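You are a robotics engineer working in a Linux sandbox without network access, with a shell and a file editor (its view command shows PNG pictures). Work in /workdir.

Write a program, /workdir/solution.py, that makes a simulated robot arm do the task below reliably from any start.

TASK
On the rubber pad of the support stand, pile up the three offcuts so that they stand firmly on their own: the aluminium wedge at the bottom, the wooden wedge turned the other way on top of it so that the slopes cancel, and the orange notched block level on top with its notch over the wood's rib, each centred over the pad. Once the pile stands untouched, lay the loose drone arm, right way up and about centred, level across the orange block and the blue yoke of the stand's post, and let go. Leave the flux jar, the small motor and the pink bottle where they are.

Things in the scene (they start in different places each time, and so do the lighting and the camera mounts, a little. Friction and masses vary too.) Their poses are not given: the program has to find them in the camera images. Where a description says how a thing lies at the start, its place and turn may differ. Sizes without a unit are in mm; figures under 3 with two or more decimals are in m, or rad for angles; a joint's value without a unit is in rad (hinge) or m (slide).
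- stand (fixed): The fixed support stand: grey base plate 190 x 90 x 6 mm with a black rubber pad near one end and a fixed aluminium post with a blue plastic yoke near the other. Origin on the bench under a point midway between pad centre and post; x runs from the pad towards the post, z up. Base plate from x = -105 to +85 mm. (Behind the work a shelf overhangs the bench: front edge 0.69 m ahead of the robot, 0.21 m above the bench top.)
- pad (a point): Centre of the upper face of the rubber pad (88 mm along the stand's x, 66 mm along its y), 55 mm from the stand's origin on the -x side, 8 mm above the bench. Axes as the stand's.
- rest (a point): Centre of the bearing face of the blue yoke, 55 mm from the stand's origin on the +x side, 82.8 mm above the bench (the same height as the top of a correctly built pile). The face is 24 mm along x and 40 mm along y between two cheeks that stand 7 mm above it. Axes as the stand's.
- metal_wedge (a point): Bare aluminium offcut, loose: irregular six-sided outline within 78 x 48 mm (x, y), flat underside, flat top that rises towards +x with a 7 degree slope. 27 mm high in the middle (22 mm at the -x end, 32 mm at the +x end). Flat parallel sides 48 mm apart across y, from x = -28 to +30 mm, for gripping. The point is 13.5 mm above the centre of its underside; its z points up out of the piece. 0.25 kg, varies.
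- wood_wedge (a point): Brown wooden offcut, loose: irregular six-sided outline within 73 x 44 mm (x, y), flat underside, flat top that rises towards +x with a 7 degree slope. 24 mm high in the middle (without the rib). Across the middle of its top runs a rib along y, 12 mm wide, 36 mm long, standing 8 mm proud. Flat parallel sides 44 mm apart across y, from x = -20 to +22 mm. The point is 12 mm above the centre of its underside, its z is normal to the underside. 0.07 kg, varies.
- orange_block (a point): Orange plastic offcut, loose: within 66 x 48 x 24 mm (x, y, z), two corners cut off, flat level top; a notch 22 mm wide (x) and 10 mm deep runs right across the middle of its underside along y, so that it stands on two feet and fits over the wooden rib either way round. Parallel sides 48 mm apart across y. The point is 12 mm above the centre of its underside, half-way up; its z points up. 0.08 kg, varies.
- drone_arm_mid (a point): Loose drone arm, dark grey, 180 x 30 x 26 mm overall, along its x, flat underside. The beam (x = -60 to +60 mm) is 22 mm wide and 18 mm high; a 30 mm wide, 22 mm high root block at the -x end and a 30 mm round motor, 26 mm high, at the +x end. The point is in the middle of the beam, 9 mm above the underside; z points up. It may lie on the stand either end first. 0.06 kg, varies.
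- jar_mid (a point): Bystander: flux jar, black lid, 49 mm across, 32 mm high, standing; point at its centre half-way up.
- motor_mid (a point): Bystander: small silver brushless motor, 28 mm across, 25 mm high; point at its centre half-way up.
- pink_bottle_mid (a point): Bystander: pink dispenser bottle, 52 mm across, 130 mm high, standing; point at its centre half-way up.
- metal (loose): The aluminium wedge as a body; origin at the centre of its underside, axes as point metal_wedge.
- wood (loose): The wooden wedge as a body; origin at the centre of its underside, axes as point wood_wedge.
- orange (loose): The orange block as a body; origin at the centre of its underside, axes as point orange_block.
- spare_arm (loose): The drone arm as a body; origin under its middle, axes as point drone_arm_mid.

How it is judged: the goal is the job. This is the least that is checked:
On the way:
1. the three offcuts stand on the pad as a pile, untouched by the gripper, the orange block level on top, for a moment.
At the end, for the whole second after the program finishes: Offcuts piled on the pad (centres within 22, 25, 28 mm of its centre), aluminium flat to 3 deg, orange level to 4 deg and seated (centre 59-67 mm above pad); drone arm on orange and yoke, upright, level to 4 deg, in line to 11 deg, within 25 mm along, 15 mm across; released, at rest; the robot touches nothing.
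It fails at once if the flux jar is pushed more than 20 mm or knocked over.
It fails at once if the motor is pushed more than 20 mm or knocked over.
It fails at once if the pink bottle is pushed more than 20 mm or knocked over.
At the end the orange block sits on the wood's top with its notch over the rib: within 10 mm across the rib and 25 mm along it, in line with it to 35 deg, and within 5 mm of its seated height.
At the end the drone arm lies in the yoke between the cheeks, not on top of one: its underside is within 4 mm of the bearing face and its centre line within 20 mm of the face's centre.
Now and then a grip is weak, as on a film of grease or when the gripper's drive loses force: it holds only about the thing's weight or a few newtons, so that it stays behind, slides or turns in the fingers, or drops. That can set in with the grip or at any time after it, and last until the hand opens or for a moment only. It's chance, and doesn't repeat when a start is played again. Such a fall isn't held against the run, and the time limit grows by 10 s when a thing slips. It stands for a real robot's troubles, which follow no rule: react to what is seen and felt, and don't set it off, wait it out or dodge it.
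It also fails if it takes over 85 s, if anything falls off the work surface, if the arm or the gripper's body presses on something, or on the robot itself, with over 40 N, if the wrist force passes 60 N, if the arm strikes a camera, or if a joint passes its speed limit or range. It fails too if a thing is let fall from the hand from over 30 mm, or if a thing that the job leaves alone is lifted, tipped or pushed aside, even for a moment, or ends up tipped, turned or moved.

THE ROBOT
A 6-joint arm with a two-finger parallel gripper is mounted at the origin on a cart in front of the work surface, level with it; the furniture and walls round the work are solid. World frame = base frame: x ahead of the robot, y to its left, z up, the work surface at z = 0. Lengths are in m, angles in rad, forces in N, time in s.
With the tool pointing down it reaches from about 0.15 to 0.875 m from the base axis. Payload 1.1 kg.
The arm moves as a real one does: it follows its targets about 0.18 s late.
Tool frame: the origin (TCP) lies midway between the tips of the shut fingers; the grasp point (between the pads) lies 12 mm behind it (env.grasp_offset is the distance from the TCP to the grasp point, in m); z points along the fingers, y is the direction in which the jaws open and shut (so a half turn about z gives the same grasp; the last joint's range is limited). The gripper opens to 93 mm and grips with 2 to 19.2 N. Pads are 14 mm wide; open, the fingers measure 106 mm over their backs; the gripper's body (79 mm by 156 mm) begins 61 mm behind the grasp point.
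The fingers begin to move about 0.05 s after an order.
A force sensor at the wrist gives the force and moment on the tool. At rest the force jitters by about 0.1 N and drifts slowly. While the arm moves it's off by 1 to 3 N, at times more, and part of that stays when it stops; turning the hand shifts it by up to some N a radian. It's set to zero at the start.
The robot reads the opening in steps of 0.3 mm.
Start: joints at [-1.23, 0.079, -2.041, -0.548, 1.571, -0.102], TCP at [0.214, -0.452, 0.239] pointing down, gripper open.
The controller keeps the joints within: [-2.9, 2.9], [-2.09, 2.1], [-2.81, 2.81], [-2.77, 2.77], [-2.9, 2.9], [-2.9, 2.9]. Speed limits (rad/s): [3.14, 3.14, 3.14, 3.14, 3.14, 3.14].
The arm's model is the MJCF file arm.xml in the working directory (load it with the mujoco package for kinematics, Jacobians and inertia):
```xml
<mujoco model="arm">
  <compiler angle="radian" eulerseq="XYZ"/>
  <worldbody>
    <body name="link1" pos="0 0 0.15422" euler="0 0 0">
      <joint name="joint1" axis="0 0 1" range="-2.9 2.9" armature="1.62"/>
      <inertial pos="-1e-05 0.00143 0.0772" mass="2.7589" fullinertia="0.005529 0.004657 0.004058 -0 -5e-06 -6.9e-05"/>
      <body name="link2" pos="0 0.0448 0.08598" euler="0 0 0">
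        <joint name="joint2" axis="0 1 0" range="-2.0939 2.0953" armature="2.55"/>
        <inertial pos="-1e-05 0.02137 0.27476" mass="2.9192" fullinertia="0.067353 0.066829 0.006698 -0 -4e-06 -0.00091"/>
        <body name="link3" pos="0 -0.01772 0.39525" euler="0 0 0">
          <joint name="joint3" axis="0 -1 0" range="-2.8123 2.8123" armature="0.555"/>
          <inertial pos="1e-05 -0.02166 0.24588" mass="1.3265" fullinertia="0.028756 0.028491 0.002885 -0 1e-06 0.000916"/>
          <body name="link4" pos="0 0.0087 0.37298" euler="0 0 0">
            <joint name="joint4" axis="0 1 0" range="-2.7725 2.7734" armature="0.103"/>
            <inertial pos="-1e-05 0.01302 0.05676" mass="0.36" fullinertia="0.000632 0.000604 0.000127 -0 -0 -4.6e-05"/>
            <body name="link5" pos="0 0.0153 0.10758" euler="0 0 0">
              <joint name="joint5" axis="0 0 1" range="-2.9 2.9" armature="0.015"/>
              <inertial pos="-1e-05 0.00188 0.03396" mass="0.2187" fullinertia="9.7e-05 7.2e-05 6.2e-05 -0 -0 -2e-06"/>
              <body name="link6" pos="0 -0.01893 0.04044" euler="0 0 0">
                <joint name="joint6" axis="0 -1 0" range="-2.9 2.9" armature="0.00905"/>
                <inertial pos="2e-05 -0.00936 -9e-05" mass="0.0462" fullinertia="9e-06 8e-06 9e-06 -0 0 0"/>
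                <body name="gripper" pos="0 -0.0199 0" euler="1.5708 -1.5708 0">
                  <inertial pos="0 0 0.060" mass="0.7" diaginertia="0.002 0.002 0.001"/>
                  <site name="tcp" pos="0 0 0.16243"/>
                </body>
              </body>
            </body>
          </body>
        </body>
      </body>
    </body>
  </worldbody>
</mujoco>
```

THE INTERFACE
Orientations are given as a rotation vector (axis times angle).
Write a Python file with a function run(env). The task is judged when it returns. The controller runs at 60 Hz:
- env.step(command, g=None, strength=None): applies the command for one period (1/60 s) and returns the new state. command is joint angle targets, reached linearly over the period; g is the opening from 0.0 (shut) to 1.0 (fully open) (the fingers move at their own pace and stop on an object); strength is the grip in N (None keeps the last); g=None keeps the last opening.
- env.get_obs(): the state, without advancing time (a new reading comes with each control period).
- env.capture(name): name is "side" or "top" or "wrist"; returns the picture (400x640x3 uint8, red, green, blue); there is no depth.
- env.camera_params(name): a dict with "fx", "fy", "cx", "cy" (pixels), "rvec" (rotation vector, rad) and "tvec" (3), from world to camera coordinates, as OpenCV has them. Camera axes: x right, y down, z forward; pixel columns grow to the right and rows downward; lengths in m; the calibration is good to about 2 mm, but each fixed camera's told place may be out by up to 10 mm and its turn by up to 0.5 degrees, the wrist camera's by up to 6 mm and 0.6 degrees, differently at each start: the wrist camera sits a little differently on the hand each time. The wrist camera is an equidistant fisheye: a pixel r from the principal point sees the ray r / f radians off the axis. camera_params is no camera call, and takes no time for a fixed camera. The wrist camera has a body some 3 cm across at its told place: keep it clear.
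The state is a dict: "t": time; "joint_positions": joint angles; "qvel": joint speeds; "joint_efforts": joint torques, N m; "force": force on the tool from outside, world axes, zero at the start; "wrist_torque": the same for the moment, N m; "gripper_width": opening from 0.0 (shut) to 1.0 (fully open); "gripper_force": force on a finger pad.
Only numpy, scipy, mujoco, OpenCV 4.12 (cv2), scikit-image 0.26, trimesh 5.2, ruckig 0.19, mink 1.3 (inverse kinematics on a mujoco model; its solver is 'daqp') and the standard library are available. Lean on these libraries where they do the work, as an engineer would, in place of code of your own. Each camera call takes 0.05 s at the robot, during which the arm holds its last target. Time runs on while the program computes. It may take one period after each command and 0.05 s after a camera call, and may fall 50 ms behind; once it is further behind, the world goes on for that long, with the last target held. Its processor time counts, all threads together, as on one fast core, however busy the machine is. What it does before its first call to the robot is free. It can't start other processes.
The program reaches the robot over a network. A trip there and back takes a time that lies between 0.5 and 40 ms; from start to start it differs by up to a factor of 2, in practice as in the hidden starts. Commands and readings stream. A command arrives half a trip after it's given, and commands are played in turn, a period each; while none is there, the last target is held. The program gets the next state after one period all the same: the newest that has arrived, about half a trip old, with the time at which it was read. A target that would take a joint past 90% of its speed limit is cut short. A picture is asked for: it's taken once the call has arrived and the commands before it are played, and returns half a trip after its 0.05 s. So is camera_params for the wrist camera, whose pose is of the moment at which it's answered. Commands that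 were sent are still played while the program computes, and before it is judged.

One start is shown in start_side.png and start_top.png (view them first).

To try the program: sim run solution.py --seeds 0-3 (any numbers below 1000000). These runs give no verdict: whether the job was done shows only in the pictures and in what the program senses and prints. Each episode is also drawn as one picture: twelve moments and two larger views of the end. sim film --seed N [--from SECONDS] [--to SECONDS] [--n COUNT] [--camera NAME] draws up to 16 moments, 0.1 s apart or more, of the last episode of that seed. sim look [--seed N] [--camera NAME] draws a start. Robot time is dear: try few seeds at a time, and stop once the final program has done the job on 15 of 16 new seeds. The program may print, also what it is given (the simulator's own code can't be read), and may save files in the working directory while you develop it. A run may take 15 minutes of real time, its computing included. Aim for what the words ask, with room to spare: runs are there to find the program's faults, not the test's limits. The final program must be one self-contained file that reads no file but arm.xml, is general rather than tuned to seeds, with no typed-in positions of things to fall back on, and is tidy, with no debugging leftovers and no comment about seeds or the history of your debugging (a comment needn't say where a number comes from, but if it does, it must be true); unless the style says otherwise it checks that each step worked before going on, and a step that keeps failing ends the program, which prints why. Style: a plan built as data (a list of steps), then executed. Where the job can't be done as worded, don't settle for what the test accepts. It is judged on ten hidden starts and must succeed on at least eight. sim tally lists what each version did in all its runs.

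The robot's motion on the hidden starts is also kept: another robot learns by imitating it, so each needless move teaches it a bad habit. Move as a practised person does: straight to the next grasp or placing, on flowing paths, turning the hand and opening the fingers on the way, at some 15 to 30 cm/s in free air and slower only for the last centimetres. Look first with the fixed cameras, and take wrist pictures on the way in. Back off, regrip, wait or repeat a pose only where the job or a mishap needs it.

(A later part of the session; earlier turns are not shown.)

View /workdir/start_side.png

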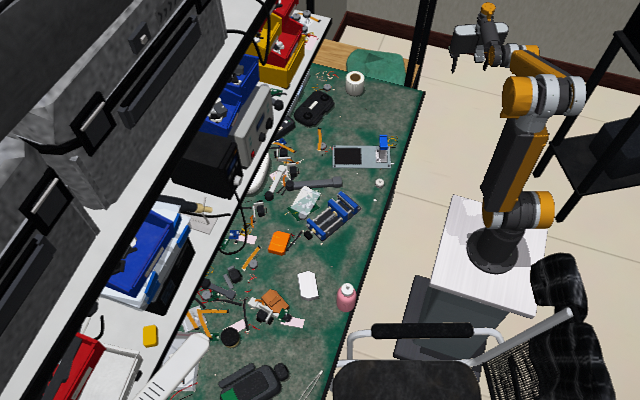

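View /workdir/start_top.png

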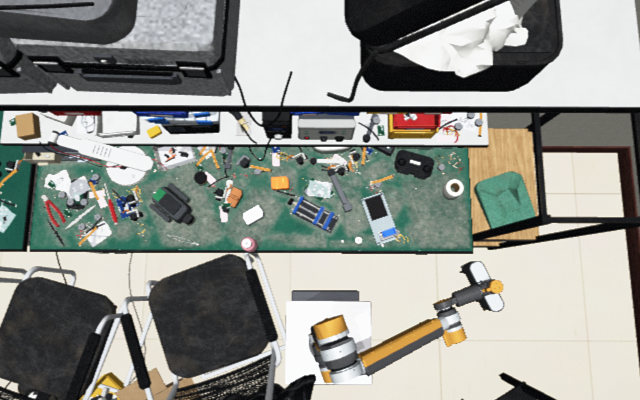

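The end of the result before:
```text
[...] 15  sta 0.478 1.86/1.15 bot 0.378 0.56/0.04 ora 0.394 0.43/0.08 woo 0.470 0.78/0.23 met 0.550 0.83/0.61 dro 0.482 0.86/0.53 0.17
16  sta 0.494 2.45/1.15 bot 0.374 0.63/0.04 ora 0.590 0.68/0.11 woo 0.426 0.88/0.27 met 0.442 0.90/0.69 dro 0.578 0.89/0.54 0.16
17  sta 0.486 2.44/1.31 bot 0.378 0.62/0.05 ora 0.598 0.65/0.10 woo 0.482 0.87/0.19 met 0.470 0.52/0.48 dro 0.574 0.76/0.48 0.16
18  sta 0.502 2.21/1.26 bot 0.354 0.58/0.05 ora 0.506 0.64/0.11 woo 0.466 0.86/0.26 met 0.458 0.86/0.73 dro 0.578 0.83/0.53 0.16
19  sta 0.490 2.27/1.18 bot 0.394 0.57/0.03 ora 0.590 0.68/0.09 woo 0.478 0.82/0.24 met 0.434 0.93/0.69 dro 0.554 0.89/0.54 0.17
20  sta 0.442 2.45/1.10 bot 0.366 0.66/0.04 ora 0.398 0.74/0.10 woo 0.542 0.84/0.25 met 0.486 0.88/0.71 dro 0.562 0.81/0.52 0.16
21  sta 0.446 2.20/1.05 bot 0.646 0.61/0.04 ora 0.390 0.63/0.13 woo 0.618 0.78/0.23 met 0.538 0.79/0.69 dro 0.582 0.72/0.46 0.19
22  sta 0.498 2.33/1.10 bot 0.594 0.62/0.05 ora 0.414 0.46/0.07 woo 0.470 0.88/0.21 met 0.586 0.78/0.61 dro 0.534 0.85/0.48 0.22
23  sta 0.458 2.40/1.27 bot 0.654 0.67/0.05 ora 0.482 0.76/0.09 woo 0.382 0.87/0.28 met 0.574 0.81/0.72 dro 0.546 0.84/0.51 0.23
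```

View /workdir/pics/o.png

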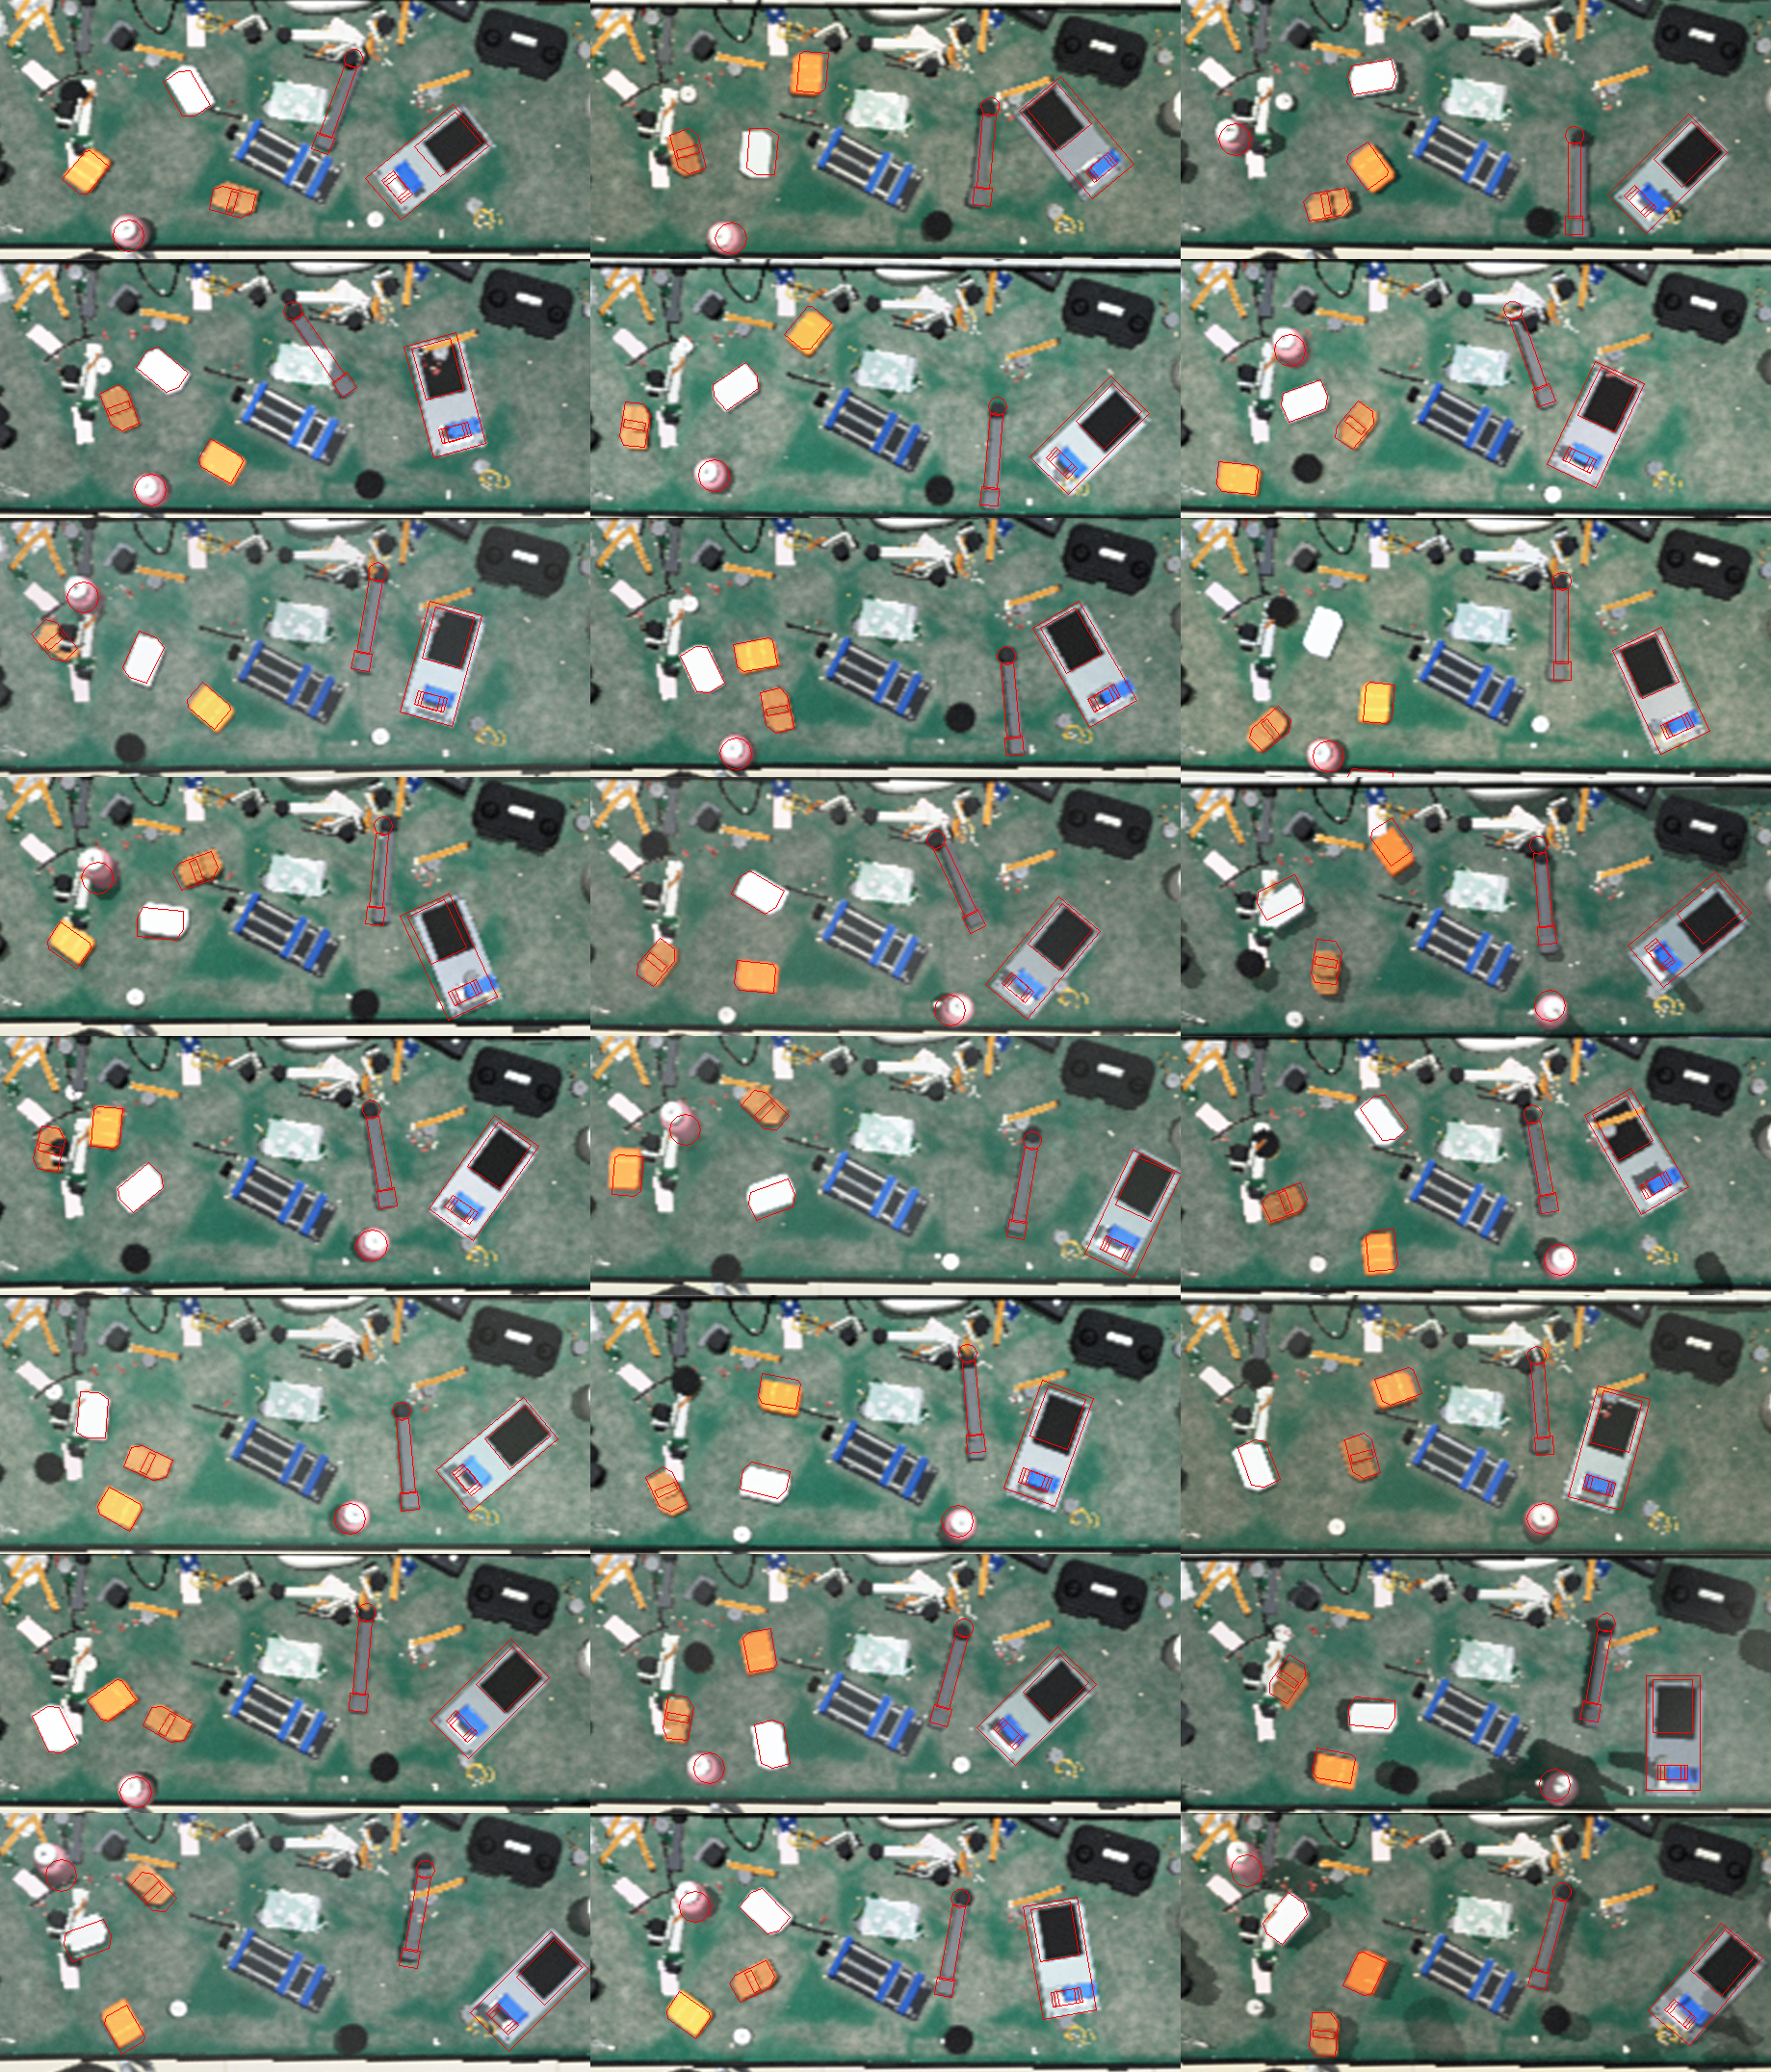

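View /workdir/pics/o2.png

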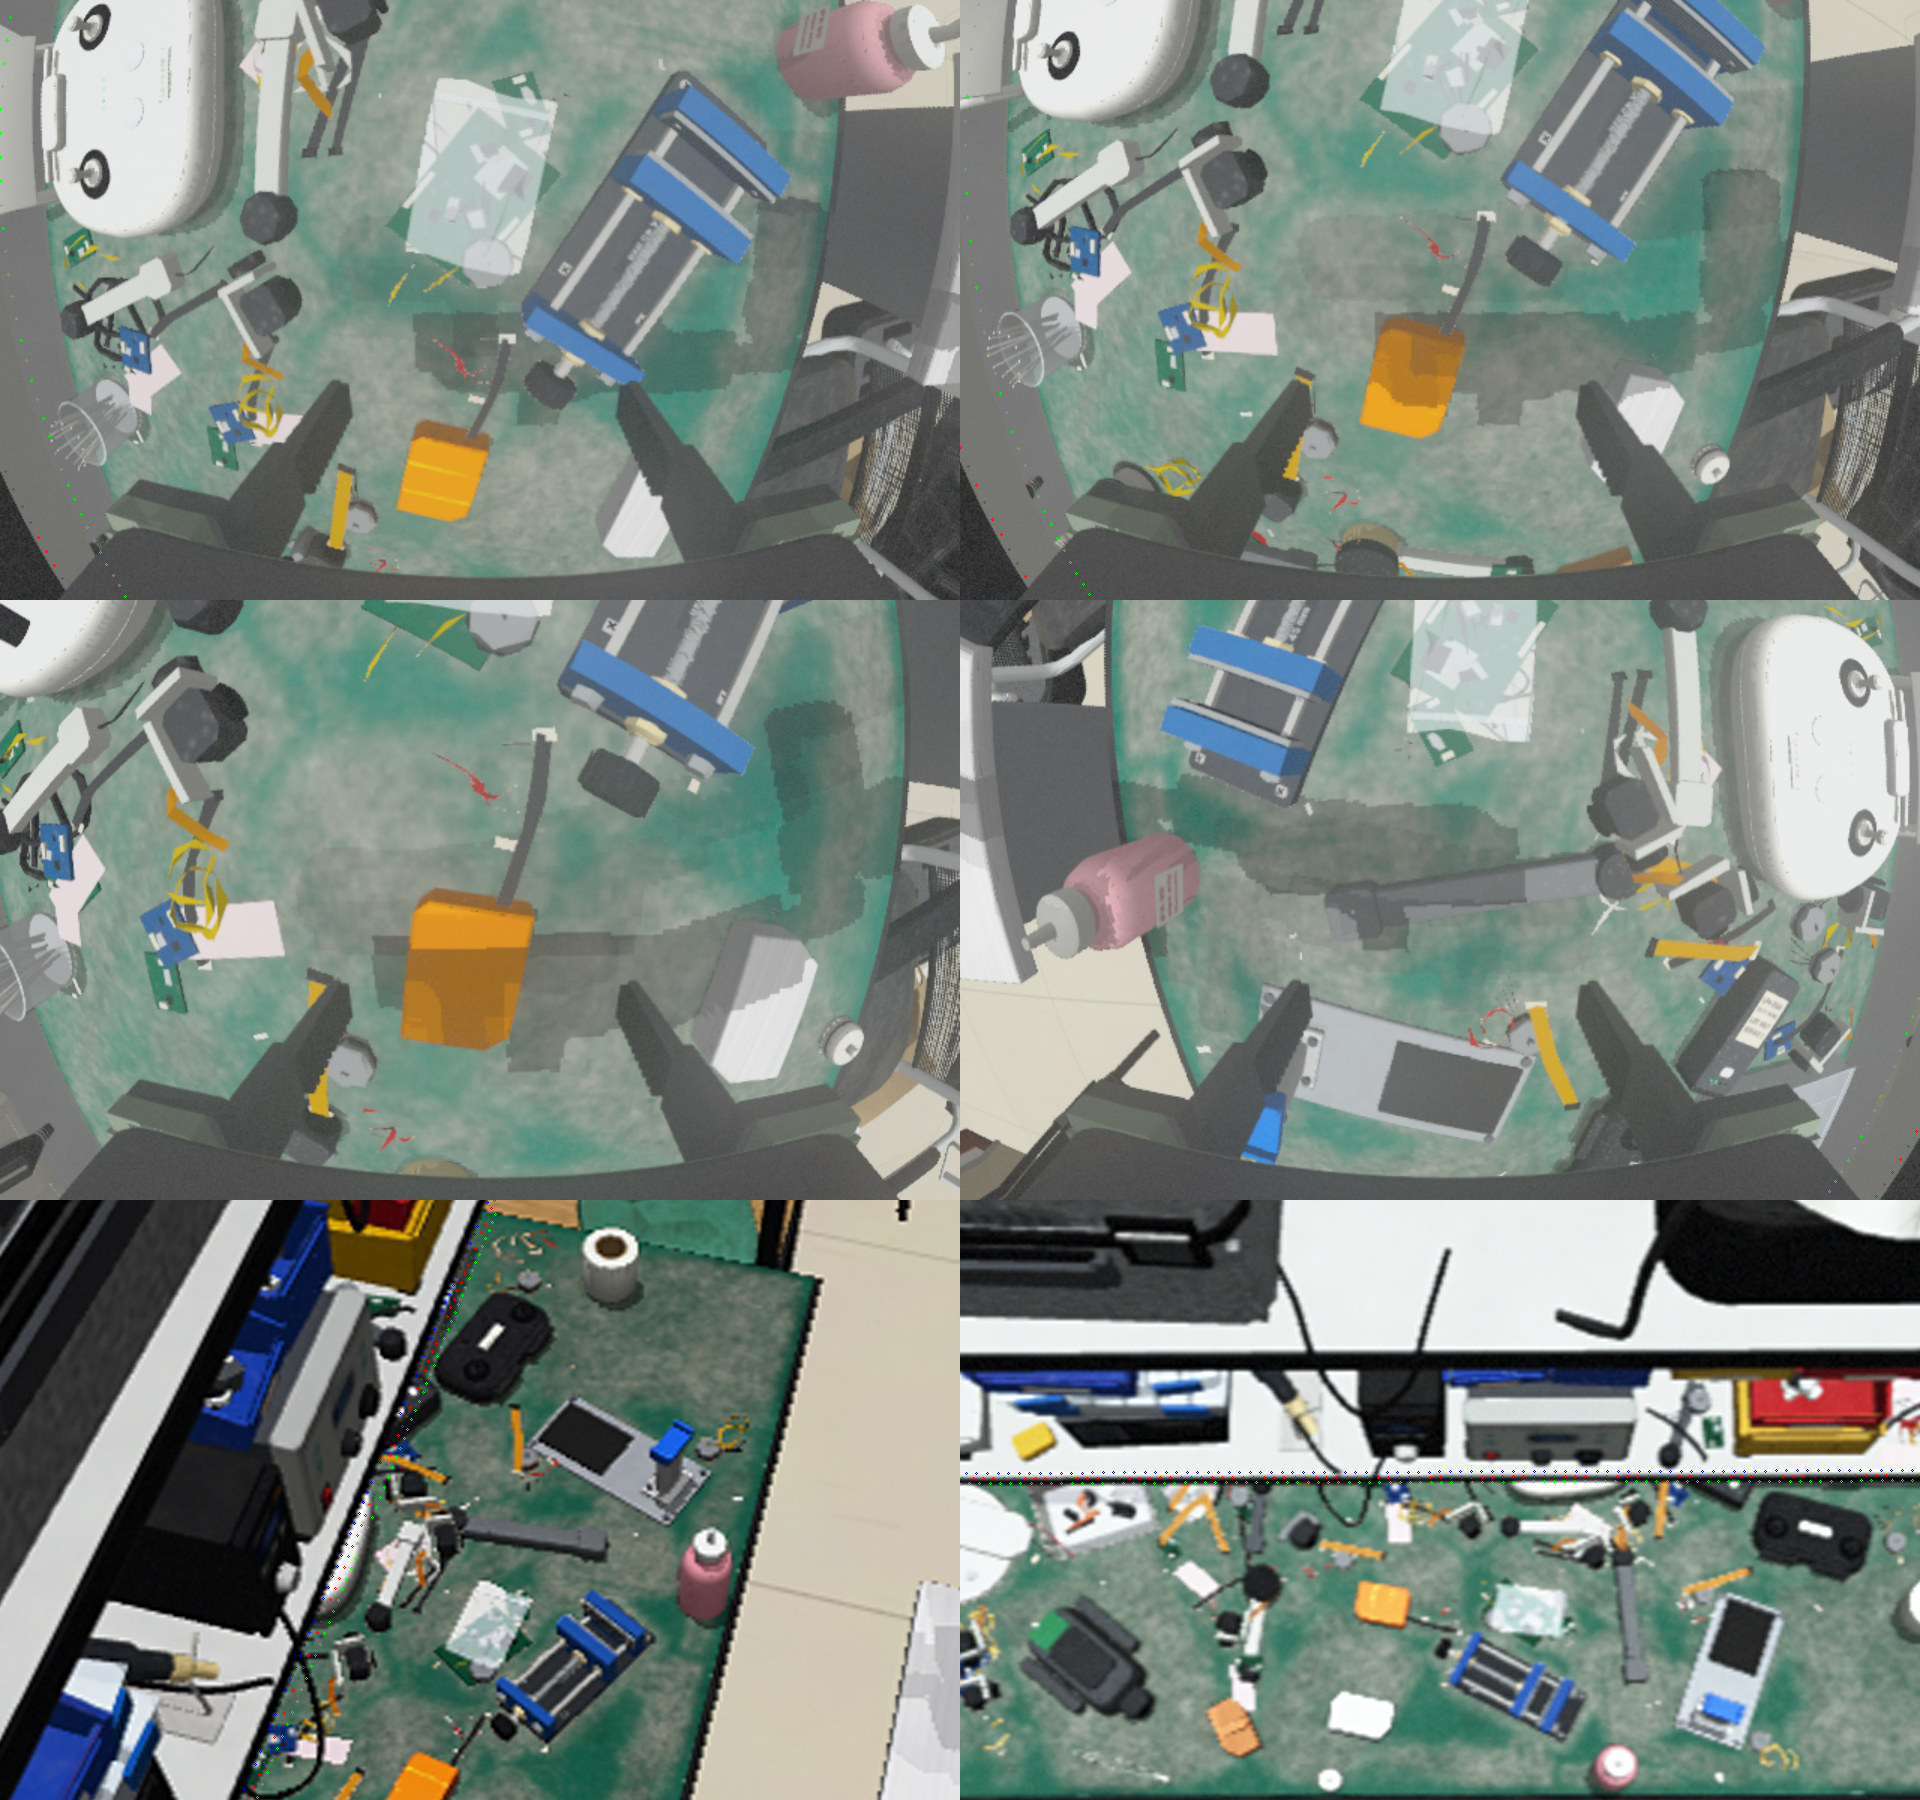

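```bash
cd /workdir; python - <<'E'
s=open('dev/p2_shapes.py').read()
s=s.replace('''    # The mat fills''','''    neutral = ramp(red, -0.06, -0.025) * ramp(red, 0.07, 0.03) * ramp(blue, -0.06, -0.03)
    on_bench = np.maximum.accumulate(maximum_filter1d(red < -0.25, 31, axis=1))
    # The mat fills''')
s=s.replace("ramp(light, 0.25, 0.5) * ramp(red, -0.06, -0.02) * ramp(red, 0.09, 0.04) * ramp(blue, -0.07, -0.03)","ramp(light, 0.2, 0.45) * neutral * on_bench")
s=s.replace("Prism(METAL, 0, 27, NOT_GREEN, SLOPE, 2.5)","Prism(METAL, 0, 27, NOT_GREEN + BRIGHT, SLOPE, 2.5)")
open('dev/p2_shapes.py','w').write(s)
s=open('dev/p1_geom.py').read()
import re
s=re.sub(r'^(\w+) = (Cue\(.*\))$',r'\1 = (\2,)',s,flags=re.M).replace('3.0, 5.6, 0.45','3.0, 4.9, 0.5').replace('cue=None','cues=()').replace('self.cue = cue','self.cues = cues')
s=s.replace('''    def __call__(self, rgb):
        value = np.log(rgb + np.float32(10)) @ np.float32(self.weights)
        return np.clip(value, self.low, self.high) / self.step''','''    def __call__(self, log_rgb):
        value = cv2.transform(log_rgb, np.float32([self.weights]))
        return np.clip(value, self.low, self.high) / self.step''')
open('dev/p1_geom.py','w').write(s)
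E
python dev/t_det.py | grep -o 'met [^d]*' | tr '\n' ' '
cat > dev/p3_track.py <<'E'

# ------------------------------------------------------------ wrist camera

class View:
    """A wrist picture with the hand's pose, twist and opening at that moment."""

    def __init__(self, image, hand, twist, opening):
        self.rgb = cv2.GaussianBlur(np.float32(image), (5, 5), 0.8)
        self.log = cv2.log(self.rgb + 10)
        self.hand, self.twist, self.opening = hand, twist, opening


class Fit(NamedTuple):
    start: np.ndarray  # the pose it began from
    step: np.ndarray  # correction to the camera (9 numbers) and to that pose (6)
    cov: np.ndarray
    hits: float  # outline points that lie on an edge
    count: int  # outline points in view

    @property
    def quality(self):
        return self.hits / max(self.count, 30)


def spread(mm, degrees):
    """Standard deviations of a pose along and about its own axes."""
    return np.r_[np.ones(3) * mm * MM, np.radians(np.ones(3) * degrees)]


ROUGH = spread((10, 10, 0.4), (0.15, 0.15, 8))
NUDGED = spread((1.2, 1.2, 0.1), (0.05, 0.05, 1.2))
SEATED = spread((1.2, 1.2, 0.5), (0.3, 0.3, 1.2))
GRIPPED = spread((1.2, 0.4, 0.5), (0.2, 0.4, 0.4))
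SLIPPED = spread((6, 0.5, 6), (0.5, 8, 0.5))
TUMBLED = spread((6, 6, 6), (6, 6, 6))


class Tracker:
    """Kalman filter over the wrist camera (mount, focal length, centre) and the things' poses."""

    def __init__(self, camera, mount):
        self.camera, self.mount = camera, mount
        self.slots = {name: np.arange(6) + 9 + 6 * k for k, name in enumerate([*SHAPES, "fingers"])}
        self.cov = np.diag(np.r_[spread(3.5, 0.35), 0.006, 1, 1, np.ones(6 * len(self.slots))] ** 2)
        self.poses = {}  # in the world; the held thing's in the tool frame
        self.held = None
        self.quality = dict.fromkeys(SHAPES, 0.0)  # of the last accepted fit
        self.sureness = dict.fromkeys(SHAPES, 0.0)  # evidence that it is not turned end for end

    def put(self, name, T, sigma):
        slot = self.slots[name]
        self.poses[name] = T
        self.cov[slot], self.cov[:, slot] = 0, 0
        self.cov[slot, slot] = sigma ** 2

    def guess(self, name, T):
        self.put(name, T, ROUGH)
        self.quality[name] = self.sureness[name] = 0.0

    def rides(self, name):
        return name in (self.held, "fingers")

    def to_camera(self, view, name):
        return inverse(self.mount if self.rides(name) else view.hand @ self.mount)

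    def outline(self, view, name, T, occlusion=True):
        """The visible silhouette of a thing posed at T: its points, image normals and part numbers."""
        parts = SHAPES.get(name, OPEN_FINGERS)
        seen = self.to_camera(view, name) @ T
        eye = inverse(seen)[:3, 3]
        pieces = []
        for k, part in enumerate(parts):
            if part.cues:
                point, tangent, outward = part.outline(eye)
                keep = np.ones(len(point), bool)
                for other in parts:
                    if other is not part:
                        keep &= ~other.covers(eye, point, beyond=other.cues == part.cues)
                pieces.append((point[keep], tangent[keep], outward[keep], np.full(keep.sum(), k)))
        point, tangent, outward, part = map(np.concatenate, zip(*pieces))
        pixel, along, out = self.camera.project(apply(seen, point + 1e-4 * np.array([0 * point, tangent, outward])))
        normal = unit(along - pixel)[:, ::-1] * (1, -1)
        normal *= np.sign(((out - pixel) * normal).sum(1))[:, None]
        keep = ((pixel > 6) & (pixel < np.array(view.rgb.shape[1::-1]) - 6)).all(1)
        if name != "fingers":
            tool = inverse(self.mount)
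            screens = [(PALM, tool)] + [(JAW, tool @ pose(side * (view.opening / 2 + 0.005) * Y)) for side in (1, -1)]
            for other in SHAPES if occlusion else ():
                if other != name and other in self.poses:
                    frame = self.to_camera(view, other) @ self.poses[other]
                    if unit(frame[:3, 3]) @ unit(seen[:3, 3]) > 0.75:
                        screens += [(prism, frame) for prism in SHAPES[other]]
            for prism, frame in screens:
                into = inverse(frame)
                keep &= ~prism.covers(into[:3, 3], apply(into @ seen, point))
        return point[keep], normal[keep], part[keep]

    def search(self, view, name, starts, reach, axes=(X, Y), pitch=0.003):
        """Slide each start pose over a grid, yielding the best (score, pose) for each."""
        parts = SHAPES[name]
        cues = {part.cues[0] for part in parts if part.cues}
        images = {cue: cue(view.log) for cue in cues}
        ticks = np.arange(-round(reach / pitch), round(reach / pitch) + 1) * pitch
        grid = np.float32(np.stack(np.meshgrid(ticks, ticks), -1).reshape(-1, 2))
        to_camera = self.to_camera(view, name)
        for T in starts:
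            point, normal, part = (a[::2] for a in self.outline(view, name, T, occlusion=False))
            pixel, *moved = self.camera.project(apply(to_camera, apply(T, point) + MM * np.array([0 * X, *axes])[:, None]))
            slide = np.float32((np.stack(moved, 1) - pixel[:, None]) / MM)
            at = np.float32(pixel[:, None]) + grid @ slide
            off = np.float32(3 * normal[:, None])
            score = np.zeros(len(grid))
            for k in np.unique(part):
                mine = part == k
                inner, outer = (cv2.remap(images[parts[k].cues[0]], at[mine] + side * off[mine], None, cv2.INTER_NEAREST,
                                          borderMode=cv2.BORDER_REPLICATE) for side in (-1, 1))
                score += np.clip(inner - outer, -0.5, 1).sum(0)
            yield score.max() / max(len(point), 25), pose(grid[score.argmax()] @ np.array(axes)) @ T

    @staticmethod
    def edges(view, parts, part, pixel, normal, reach):
        """Distance along each normal to the nearest edge of the right kind; NaN where there is none."""
        offsets = np.arange(-reach - 3, reach + 4)
        line = np.float32(pixel[:, None] + offsets[:, None] * normal[:, None])
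        rgb = cv2.remap(view.rgb, line, None, cv2.INTER_LINEAR, borderMode=cv2.BORDER_REPLICATE)
        log = np.log(rgb + 10)
        right_kind = np.zeros((len(pixel), 2 * reach + 1))
        for k in np.unique(part):
            mine = part == k
            for cue in parts[k].cues:
                c = cue(log[mine])
                right_kind[mine] = np.maximum(right_kind[mine], (c[:, :-6] + c[:, 1:-5] - c[:, 5:-1] - c[:, 6:]) / 2)
        change = rgb[:, 3:-1] - rgb[:, 1:-3]
        strength = np.linalg.norm(change - 0.75 * change.mean(2, keepdims=True), axis=2)
        a, b, c = strength[:, :-2], strength[:, 1:-1], strength[:, 2:]
        peak = (b > a) & (b >= c) & (right_kind > 0.5)
        place = offsets[3:-3] + np.where(peak, 0.5 * (a - c) / np.minimum(a - 2 * b + c, -1e-6), 0)
        merit = peak * np.minimum(right_kind, 1) * b / (b + 3) * np.exp(-0.5 * (place / reach) ** 2)
        best = np.arange(len(pixel)), merit.argmax(1)
        return np.where(merit[best] > 0.1, place[best], np.nan)

    def fit(self, view, name, T, slack):
        """Iterated Kalman update from pose T, its uncertainty widened by `slack`. Nothing is stored."""
        parts = SHAPES.get(name, OPEN_FINGERS)
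        rounding = 0.0 if name == "fingers" else 0.4
        index = np.r_[:9, self.slots[name]]
        # Four more unknowns hold for this picture only: the hand's place and the moment of exposure.
        prior = np.diag(np.r_[np.zeros(9), slack, np.full(3, 0.3 * MM), 0.003] ** 2)
        prior[:15, :15] += self.cov[np.ix_(index, index)]
        information = stiffness = np.linalg.inv(prior)
        jitter = np.zeros((6, 4))
        if not self.rides(name):
            turn, (velocity, spin) = self.mount[:3, :3], view.twist
            jitter[:3, :3] = np.eye(3)
            jitter[:, 3] = np.r_[(velocity + np.cross(spin, self.mount[:3, 3])) @ turn, spin @ turn]
        step = np.zeros(19)
        for reach in 6, 3, 2:
            moved, shake = T @ pose(step[9:12], step[12:15]), step[:6] + jitter @ step[15:]
            if reach > 2:
                point, normal, part = self.outline(view, name, moved)
                if len(point) < 20:
                    return Fit(T, step[:15], prior[:15, :15], 0.0, len(point))
            seen = inverse(pose(shake[:3], shake[3:])) @ self.to_camera(view, name) @ moved
            p = apply(seen, point)
            pixel, *nudged = self.camera.project(p + 1e-5 * np.array([0 * X, X, Y, Z])[:, None])
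            pull = ((np.array(nudged) - pixel) * normal).sum(2).T / 1e-5
            radial = pixel - self.camera.centre
            miss = rounding + self.edges(view, parts, part, pixel + radial * step[6] + step[7:9], normal, reach)
            by_mount, own = -np.c_[pull, np.cross(p, pull)], pull @ seen[:3, :3]
            J = np.c_[by_mount, (radial * normal).sum(1), normal, own, np.cross(point, own), by_mount @ jitter]
            J, miss = J[np.isfinite(miss)], miss[np.isfinite(miss)]
            wanted = miss + J @ step
            for scale in reach / 2, reach / 3, reach / 3:
                weighted = J.T / (1 + (miss / scale) ** 2) ** 1.5
                stiffness = information + weighted @ J
                step = np.linalg.solve(stiffness, weighted @ wanted)
                miss = wanted - J @ step
        return Fit(T, step[:15], np.linalg.inv(stiffness)[:15, :15], np.exp(-0.5 * miss ** 2).sum(), len(point))

    def accept(self, name, fit):
        index = np.r_[:9, self.slots[name]]
        gain = np.linalg.solve(self.cov[np.ix_(index, index)], self.cov[index]).T
        self.cov += gain @ (fit.cov - self.cov[np.ix_(index, index)]) @ gain.T
        self.cov = (self.cov + self.cov.T) / 2
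        step = gain @ fit.step
        self.poses[name], self.quality[name] = fit.start, fit.quality
        self.mount = self.mount @ pose(step[:3], step[3:6])
        self.camera.focal = self.camera.focal * (1 + step[6])
        self.camera.centre = self.camera.centre + step[7:9]
        for other, T in self.poses.items():
            self.poses[other] = T @ pose(*step[self.slots[other]].reshape(2, 3))

    def calibrate(self, view):
        """Pin the mount down on the fully open fingers."""
        self.put("fingers", FINGER_PLANE, spread(0.4, 0.1))
        for _ in range(2):
            fit = self.fit(view, "fingers", self.poses["fingers"], np.zeros(6))
            debug(self, view, "fingers", fit, 0)  #DBG
            if fit.quality > 0.4:
                return self.accept("fingers", fit)

    def either_way(self, view, name, T, slack):
        """The fit at T or turned end for end, whichever the evidence so far favours, and that evidence."""
        if name == "stand" or self.sureness[name] > 100:
            return self.fit(view, name, T, slack), self.sureness[name]
        slack = np.maximum(slack, NUDGED * (1, name != self.held, 1, 1, 1, name != self.held))
        same, turned = (self.fit(view, name, start, slack) for start in (T, T @ HALF_TURN))
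        evidence = self.sureness[name] + same.hits - turned.hits
        return (same, evidence) if evidence >= 0 else (turned, -evidence)

    def in_view(self, view, name):
        distance = np.linalg.norm((self.to_camera(view, name) @ self.poses[name])[:3, 3])
        near = distance < (0.65 if name == "stand" else 0.38)
        return near and len(self.outline(view, name, self.poses[name])[0]) > (35 if self.quality[name] else 65)

    def update(self, view, name):
        """Refine one thing from a picture. A generator, so that the work can be spread over several periods."""
        if not self.in_view(view, name):
            return
        fit, sureness = self.either_way(view, name, self.poses[name], np.zeros(6)) if self.quality[name] else (None, 0)
        if name != self.held and (fit is None or max(fit.quality, self.quality[name]) < 0.6):
            turns = np.arange(-8, 9, 2) if name in ("stand", "drone arm") else np.arange(-30, 31, 6)
            found = []
            for result in self.search(view, name, [self.poses[name] @ pose(rotvec=a * Z) for a in np.radians(turns)], 0.027):
                found.append(result)
                if len(found) % 4 == 0:
                    yield
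            yield
            fresh = self.either_way(view, name, max(found, key=lambda f: f[0])[1], ROUGH * (1, 1, 0, 0, 0, 1))
            if fit is None or fresh[0].quality > fit.quality + 0.05:
                fit, sureness = fresh
        debug(self, view, name, fit, sureness)  #DBG
        if fit.quality > 0.33 and fit.hits > 20:
            self.accept(name, fit)
            self.sureness[name] = sureness
        return fit

E
cat > dev/dbg.py <<'E'
import time as _time
DEBUG = []
def debug(tr, view, name, fit, sure):
    T = fit.start @ pose(fit.step[9:12], fit.step[12:15])
    P = tr.outline(view, name, T)[0] if OVERLAY else np.zeros((0, 3))
    u = tr.camera.project(apply(inverse(pose(fit.step[:3], fit.step[3:6])) @ tr.to_camera(view, name) @ T, P))
    d = inverse(tr.poses[name]) @ T
    DEBUG.append((view, name, u, '%s q%.2f n%d s%.0f d%s r%s' % (name[:6], fit.quality, fit.count, sure, (d[:3, 3] * 1e3).round(1), np.degrees(rotvec_of(d[:3, :3])).round(1))))
    note('   ', DEBUG[-1][3])
NOTES = []
OVERLAY = True
def note(*a):
    NOTES.append(' '.join(str(np.round(x, 3)) if isinstance(x, (float, np.ndarray)) else str(x) for x in a))
def sheet(fn, sel=None, cols=3):
    ims = {}
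    for v, n, u, t in DEBUG:
        if id(v) not in ims: ims[id(v)] = [(255 * (v.rgb / 255) ** .7).astype('u1'), 0]
        e = ims[id(v)]; e[1] += 14
        for a in u: cv2.circle(e[0], tuple(np.int32(a.round())), 0, (255, 0, 0) if n not in ('wood', 'orange') else (0, 0, 255), 2)
        cv2.putText(e[0], t, (3, e[1]), 0, .45, (255, 255, 0))
    ims = [e[0] for e in ims.values()]
    for i, im in enumerate(ims): cv2.putText(im, str(i), (3, 392), 0, .8, (255, 0, 0), 2)
    if sel: ims = [ims[i] for i in sel if i < len(ims)]
    ims += [ims[0] * 0] * (-len(ims) % cols)
    cv2.imwrite(fn, np.vstack([np.hstack(ims[i:i + cols]) for i in range(0, len(ims), cols)])[..., ::-1])
np.set_printoptions(suppress=True, linewidth=200)
E
cat > dev/t_trk.py <<'E'
src=open('dev/t_det.py').read();exec(src[:src.index('ims=[]')])
for f in('dbg','p3_track'):exec(open(f'dev/{f}.py').read())
from survey import fk
def FK(q):
    T=np.eye(4);T[:3,3],T[:3,:3]=fk(q);return T
def start(s):
    d=pickle.load(open(f'data/start_{s}.pkl','rb'));o=Overview(Env(d));c=Camera(d['wrist'][1],True);H=FK(d['obs']['joint_positions'])
    tr=Tracker(c,inverse(H)@c.pose)
    for n in o.LOOKS:
        T=o.find(n)
        if n in SHAPES:tr.guess(n,T)
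    v=View(d['wrist'][0],H,np.zeros((2,3)),.093);tr.calibrate(v);list(tr.update(v,'stand'));return tr
for s in range(24):
    tr=start(s);print(s,*NOTES,(tr.mount[:3,3]*1e3).round(1));NOTES.clear()
DEBUG.clear();tr=start(16)
log,pics=pickle.load(open('data/survey.pkl','rb'))
for i,p in enumerate(pics[:31]):
    a,b=p['o0'],p['o1'];sp=CubicHermiteSpline([a['t'],b['t']],[a['joint_positions'],b['joint_positions']],[a['qvel'],b['qvel']]);H=FK(sp(b['t']-.05));d=inverse(H)@FK(sp(b['t']-.04))
    t=time.process_time();v=View(p['im'],H,np.array([d[:3,3],rotvec_of(d[:3,:3])])*100,b['gripper_width']*.093)
    for n in SHAPES:list(tr.update(v,n))
    print(i,'%.3f'%(time.process_time()-t),(tr.mount[:3,3]*1e3).round(1),*NOTES,sep='\n' if 0 else ' ');NOTES.clear()
for n,T in tr.poses.items():print(n,T[:3,3].round(4),yaw_of(T))
E
export OMP_NUM_THREADS=1 OPENBLAS_NUM_THREADS=1; python dev/t_trk.py
```

```text
met 0.594 0.90/0.72  met 0.498 0.91/0.68  met 0.622 0.92/0.70  met 0.566 0.92/0.72  met 0.538 0.91/0.67  met 0.514 0.92/0.68  met 0.518 0.91/0.68  met 0.498 0.92/0.71  met 0.558 0.92/0.67  met 0.506 0.90/0.71  met 0.558 0.90/0.73  met 0.550 0.87/0.73  met 0.498 0.93/0.72  met 0.478 0.92/0.70  met 0.614 0.92/0.73  met 0.550 0.83/0.65  met 0.442 0.91/0.69  met 0.470 0.90/0.46  met 0.458 0.87/0.74  met 0.434 0.93/0.71  met 0.486 0.89/0.72  met 0.538 0.79/0.70  met 0.586 0.89/0.69  met 0.574 0.83/0.52  0     finger q0.76 n148 s0 d[ 0.  0. -0.] r[ 0. -0.  0.]     stand q0.84 n121 s0 d[-14.2   0.5   0. ] r[-0. -0. -3.] [  78.3   -1.6 -142.8]
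1     finger q0.47 n148 s0 d[-0.  0. -0.] r[0. 0. 0.]     stand q0.87 n164 s0 d[0.1 7.  0. ] r[-0.  -0.  -1.4] [  77.4    2.7 -142.5]
2     finger q0.81 n148 s0 d[ 0.   0.  -0.1] r[ 0.  0. -0.]     stand q0.94 n165 s0 d[-3.2 17.5  0. ] r[-0.   0.  -0.3] [  79.8   -0.4 -144.8]
3     finger q0.70 n148 s0 d[ 0. -0.  0.] r[-0. -0.  0.]     stand q0.77 n159 s0 d[-7.9 -7.6 -0. ] r[-0.   0.  -2.6] [  74.8    0.1 -141.2]
4     finger q0.72 n148 s0 d[0.  0.1 0. ] r[-0. -0.  0.]     stand q0.82 n171 s0 d[-11.5   1.8   0.1] r[ 0.  -0.  -1.4] [  74.2    0.1 -148.3]
5     finger q0.40 n148 s0 d[0. 0. 0.] r[ 0.   0.1 -0. ]     stand q0.85 n96 s0 d[ 0.4 -0.   0. ] r[-0.   0.  -0.5] [  73.6   -1.6 -146.2]
6     finger q0.71 n148 s0 d[ 0. -0. -0.] r[ 0. -0.  0.]     stand q0.76 n134 s0 d[-0.3  0.3  0. ] r[-0.  -0.  -3.5] [  75.4   -1.6 -140.4]
7     finger q0.71 n148 s0 d[-0.  0. -0.] r[-0. -0. -0.]     stand q0.86 n162 s0 d[ 5.7  3.3 -0. ] r[-0.1  0.  -1.5] [  75.     1.9 -142.9]
8     finger q0.76 n148 s0 d[-0.  0. -0.] r[-0.  0. -0.]     stand q0.82 n165 s0 d[-8.1 -8.  -0.1] r[-0.   0.1 -2.5] [  76.3    2.  -142.2]
9     finger q0.72 n148 s0 d[ 0.  0. -0.] r[ 0. -0.  0.]     stand q0.81 n154 s0 d[10.8 14.6 -0.1] r[-0.   0.  -3.6] [  75.7   -1.9 -142.2]
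10     finger q0.42 n148 s0 d[-0.  0. -0.] r[0. 0. 0.]     stand q0.85 n124 s0 d[-8.6  8.7  0. ] r[0.  0.  0.4] [  77.9    1.9 -143.4]
11     finger q0.69 n148 s0 d[ 0.   0.  -0.1] r[ 0. -0. -0.]     stand q0.90 n173 s0 d[-2.3  2.9 -0. ] r[-0.  -0.  -1.8] [  79.5   -0.3 -144.6]
12     finger q0.70 n148 s0 d[ 0. -0.  0.] r[-0.  0.  0.]     stand q0.85 n169 s0 d[-4.7  8.1  0. ] r[ 0.  -0.  -2.1] [  73.5    0.2 -141.2]
13     finger q0.72 n148 s0 d[ 0. -0. -0.] r[0. 0. 0.]     stand q0.85 n172 s0 d[-3.3  4.   0. ] r[ 0. -0. -4.] [  75.9   -2.3 -141.6]
14     finger q0.76 n148 s0 d[ 0.  0. -0.] r[ 0. -0.  0.]     stand q0.78 n161 s0 d[ 5.3 10.3 -0. ] r[-0.   0.  -0.9] [  77.9   -1.1 -142.9]
15     finger q0.40 n148 s0 d[-0.  0. -0.] r[-0. -0.  0.]     finger q0.40 n148 s0 d[-0.  0. -0.] r[-0. -0.  0.]     stand q0.85 n172 s0 d[-14.6  -4.8   0. ] r[-0.  -0.  -0.3] [  74.8    0.1 -139.6]
16     finger q0.76 n148 s0 d[-0. -0. -0.] r[ 0.  0. -0.]     stand q0.83 n147 s0 d[ 5.7 -5.5  0. ] r[-0.  -0.  -0.1] [  78.1    1.1 -141.8]
17     finger q0.55 n148 s0 d[-0. -0.  0.] r[ 0. -0. -0.]     stand q0.75 n119 s0 d[-10.2   0.4   0. ] r[ 0.  0. -5.] [  73.1    1.3 -140.8]
18     finger q0.78 n148 s0 d[ 0. -0. -0.] r[ 0.  0. -0.]     stand q0.83 n172 s0 d[-13.2  13.9   0.1] r[ 0.  -0.  -1.6] [  78.8   -0.4 -140.8]
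19     finger q0.75 n148 s0 d[-0.  0. -0.] r[ 0.  0. -0.]     stand q0.91 n127 s0 d[-3.  17.5  0.1] r[ 0.   0.  -3.5] [  77.2    2.4 -143.9]
20     finger q0.69 n148 s0 d[0. 0. 0.] r[-0. -0.  0.]     stand q0.92 n164 s0 d[  4.7 -10.9   0. ] r[-0.  -0.  -3.3] [  74.7   -0.1 -142.3]
21     finger q0.70 n148 s0 d[0. 0. 0.] r[ 0.  0. -0.]     stand q0.82 n172 s0 d[-7.7  7.   0. ] r[ 0.  -0.  -0.5] [  73.6    0.2 -142.5]
22     finger q0.76 n148 s0 d[ 0.  0. -0.] r[ 0. -0.  0.]     stand q0.76 n165 s0 d[-10.3   2.6  -0.1] r[ 0.   0.  -0.4] [  77.8    0.3 -144. ]
23     finger q0.71 n148 s0 d[ 0. -0. -0.] r[ 0.  0. -0.]     stand q0.85 n173 s0 d[-2.2  1.7  0. ] r[-0.  -0.1 -3.2] [  76.    -0.2 -140.2]
0 0.011 [  78.     1.1 -141.9]     finger q0.76 n148 s0 d[-0. -0. -0.] r[ 0.  0. -0.]     stand q0.83 n147 s0 d[ 5.7 -5.5  0. ] r[-0.  -0.  -0.1]     stand q0.83 n147 s0 d[-0.2  0.4 -0. ] r[-0. -0.  0.]
1 0.010 [  78.2    1.1 -141.9]     stand q0.95 n169 s0 d[ 0.7 -0.8  0. ] r[ 0.  0. -0.]
2 0.030 [  78.2    1.1 -141.8]     stand q0.93 n117 s0 d[-0.   0.1  0. ] r[ 0. -0.  0.]     drone  q0.74 n88 s3 d[-4.7 10.4 -0.1] r[ 0.  -0.   0.1]
3 0.011 [  78.2    1.  -141.9]     stand q0.88 n158 s0 d[-0.2 -0.2 -0. ] r[-0.  0.  0.]
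4 0.020 [  78.4    1.  -141.9]     stand q0.92 n173 s0 d[-0. -0. -0.] r[-0. -0. -0.]     drone  q0.84 n56 s20 d[-0.3 -0.2 -0.1] r[ 0.  -0.  -0.3]
5 0.012 [  78.4    1.  -141.9]     stand q0.93 n173 s0 d[-0. -0. -0.] r[-0. -0. -0.]
6 0.010 [  78.4    1.  -141.9]     stand q0.90 n151 s0 d[-0. -0.  0.] r[0. 0. 0.]
7 0.019 [  78.5    1.1 -142. ]     stand q0.90 n167 s0 d[-0.  0. -0.] r[0. 0. 0.]     drone  q0.87 n84 s39 d[-0.   0.1  0. ] r[-0.  -0.   0.4]
8 0.014 [  78.5    1.1 -142. ]     drone  q0.68 n115 s50 d[-0.   0.1 -0. ] r[-0.  -0.   0.4]
9 0.020 [  78.5    1.1 -142. ]     stand q0.83 n114 s0 d[0. 0. 0.] r[-0.  0. -0.]     drone  q0.76 n115 s67 d[ 0.2 -0.8 -0. ] r[-0.  -0.  -0.2]
10 0.021 [  78.3    1.  -142. ]     stand q0.85 n139 s0 d[0. 0. 0.] r[-0. -0.  0.]     drone  q0.83 n115 s94 d[ 0.2  0.7 -0.1] r[ 0.  -0.  -0.2]
11 0.021 [  78.2    1.  -142. ]     stand q0.84 n136 s0 d[0. 0. 0.] r[-0. -0.  0.]     drone  q0.80 n115 s119 d[-0.1  0.  -0.1] r[ 0. -0.  0.]
12 0.017 [  78.2    1.  -142. ]     stand q0.68 n81 s0 d[0. 0. 0.] r[-0. -0.  0.]     drone  q0.73 n120 s119 d[-0.2 -0.1  0. ] r[-0.1  0.   0. ]
13 0.006 [  78.2    1.  -142. ]
14 0.024 [  78.2    1.  -142. ]     orange q0.87 n87 s3 d[8.6 6.8 0.1] r[ 0.   0.  -1.1]
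15 0.027 [  78.2    0.9 -142. ]     metal q0.87 n84 s30 d[ 8.3  5.8 -0.1] r[0.  0.  2.5]     orange q0.89 n95 s8 d[-0.2  0.   0. ] r[ 0.  -0.   0.2]
16 0.020 [  78.2    0.9 -141.8]     metal q0.81 n60 s42 d[ 0.5  1.1 -0.1] r[-0.  -0.  -0.3]     orange q0.88 n76 s15 d[ 0.2 -0.2  0.2] r[0.  0.  0.2]
17 0.019 [  78.3    1.  -141.9]     orange q0.86 n95 s29 d[-0.3  0.4  0. ] r[ 0.  -0.   0.3]     drone  q0.81 n72 s119 d[ 0.1 -0.2  0.2] r[ 0. -0.  0.]
18 0.020 [  78.3    1.  -142. ]     metal q0.80 n104 s76 d[-1.1 -0.5 -0.2] r[-0.  -0.   0.3]     orange q0.96 n95 s40 d[-0.1 -0.   0. ] r[-0.   0.  -0.4]
19 0.019 [  78.3    1.  -142. ]     metal q0.83 n60 s82 d[ 0.3 -0.6  0. ] r[0. 0. 0.]     orange q0.85 n95 s53 d[-0.3 -0.3  0. ] r[-0.  -0.   0.7]
20 0.039 [  78.4    1.1 -141.6]     stand q0.67 n117 s0 d[-0.  -0.1  0. ] r[-0.  0.  0.]     metal q0.89 n103 s103 d[ 0.1 -0.4 -0.1] r[ 0.  -0.   0.1]     wood q0.78 n91 s18 d[ 2.4  9.1 -0.2] r[ 0.   0.  -1.4]
21 0.023 [  78.4    1.  -141.5]     stand q0.66 n69 s0 d[ 0. -0.  0.] r[ 0. -0.  0.]     metal q0.93 n103 s103 d[-0.  -0.3 -0.1] r[-0.  -0.  -0.1]     wood q0.87 n90 s64 d[ 0.7  0.5 -0.3] r[-0.   0.  -0.4]
22 0.017 [  78.5    1.1 -141.5]     metal q0.88 n107 s103 d[-0.1  0.2  0. ] r[-0.   0.  -0.1]     orange q0.59 n81 s51 d[ 0.1  0.2 -0. ] r[-0.  -0.  -0.3]
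23 0.022 [  78.6    1.1 -141.6]     metal q0.88 n104 s103 d[ 0.   0.1 -0. ] r[ 0.  0. -0.]     wood q0.72 n80 s87 d[-1.2  0.9 -0. ] r[-0.   0.  -0.5]     orange q0.68 n43 s53 d[-0.1 -0.5 -0. ] r[-0.   0.  -0.3]
24 0.018 [  78.7    1.2 -141.6]     metal q0.85 n77 s103 d[ 0.1 -0.  -0. ] r[-0. -0.  0.]     orange q0.75 n95 s66 d[ 0.2  0.1 -0.1] r[0.  0.  0.2]
25 0.027 [  78.7    1.1 -141.6]     metal q0.48 n60 s103 d[-0.1 -0.   0. ] r[-0.  0.  0.]     wood q0.88 n93 s127 d[ 0.1 -2.   0. ] r[0.  0.  0.9]     orange q0.83 n41 s68 d[-0.3  0.1 -0. ] r[ 0.   0.  -0.1]
26 0.020 [  78.6    1.2 -141.6]     metal q0.61 n42 s103 d[-0.  0.  0.] r[ 0. -0.  0.]     wood q0.80 n84 s127 d[ 0.1  0.  -0.1] r[ 0. -0.  0.]
27 0.027 [  78.6    1.1 -141.6]     metal q0.81 n104 s103 d[-0.1 -0.   0. ] r[ 0.   0.1 -0.1]     wood q0.69 n93 s127 d[-0.1 -0.2  0.2] r[0. 0. 0.]     orange q0.56 n52 s67 d[ 0.4 -0.5 -0.1] r[ 0. -0. -0.]
28 0.015 [  78.6    1.1 -141.6]     wood q0.95 n92 s127 d[-0.1 -0.1  0.1] r[-0. -0. -0.]
29 0.019 [  78.7    1.1 -141.5]     metal q0.80 n56 s103 d[-0.  -0.1  0.1] r[-0.  0. -0.]     wood q0.91 n84 s127 d[-0.  -0.1  0. ] r[0.  0.  0.1]
30 0.020 [  78.7    1.1 -141.5]     metal q0.85 n104 s103 d[-0. -0.  0.] r[-0. -0. -0.]     wood q0.86 n93 s127 d[-0. -0. -0.] r[-0. -0. -0.]
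stand [ 0.4904 -0.2203  0.0003] 2.7920295311868553
orange [0.5858 0.2252 0.0002] 1.3862211187174436
wood [ 0.4243  0.4123 -0.0003] 0.4139505327765864
metal [ 0.439   0.2491 -0.0004] 1.3518693271467739
drone arm [ 0.5725 -0.0946  0.0001] 0.09013764685876985
fingers [ 0.0004 -0.      0.    ] 1.570576705812827
```

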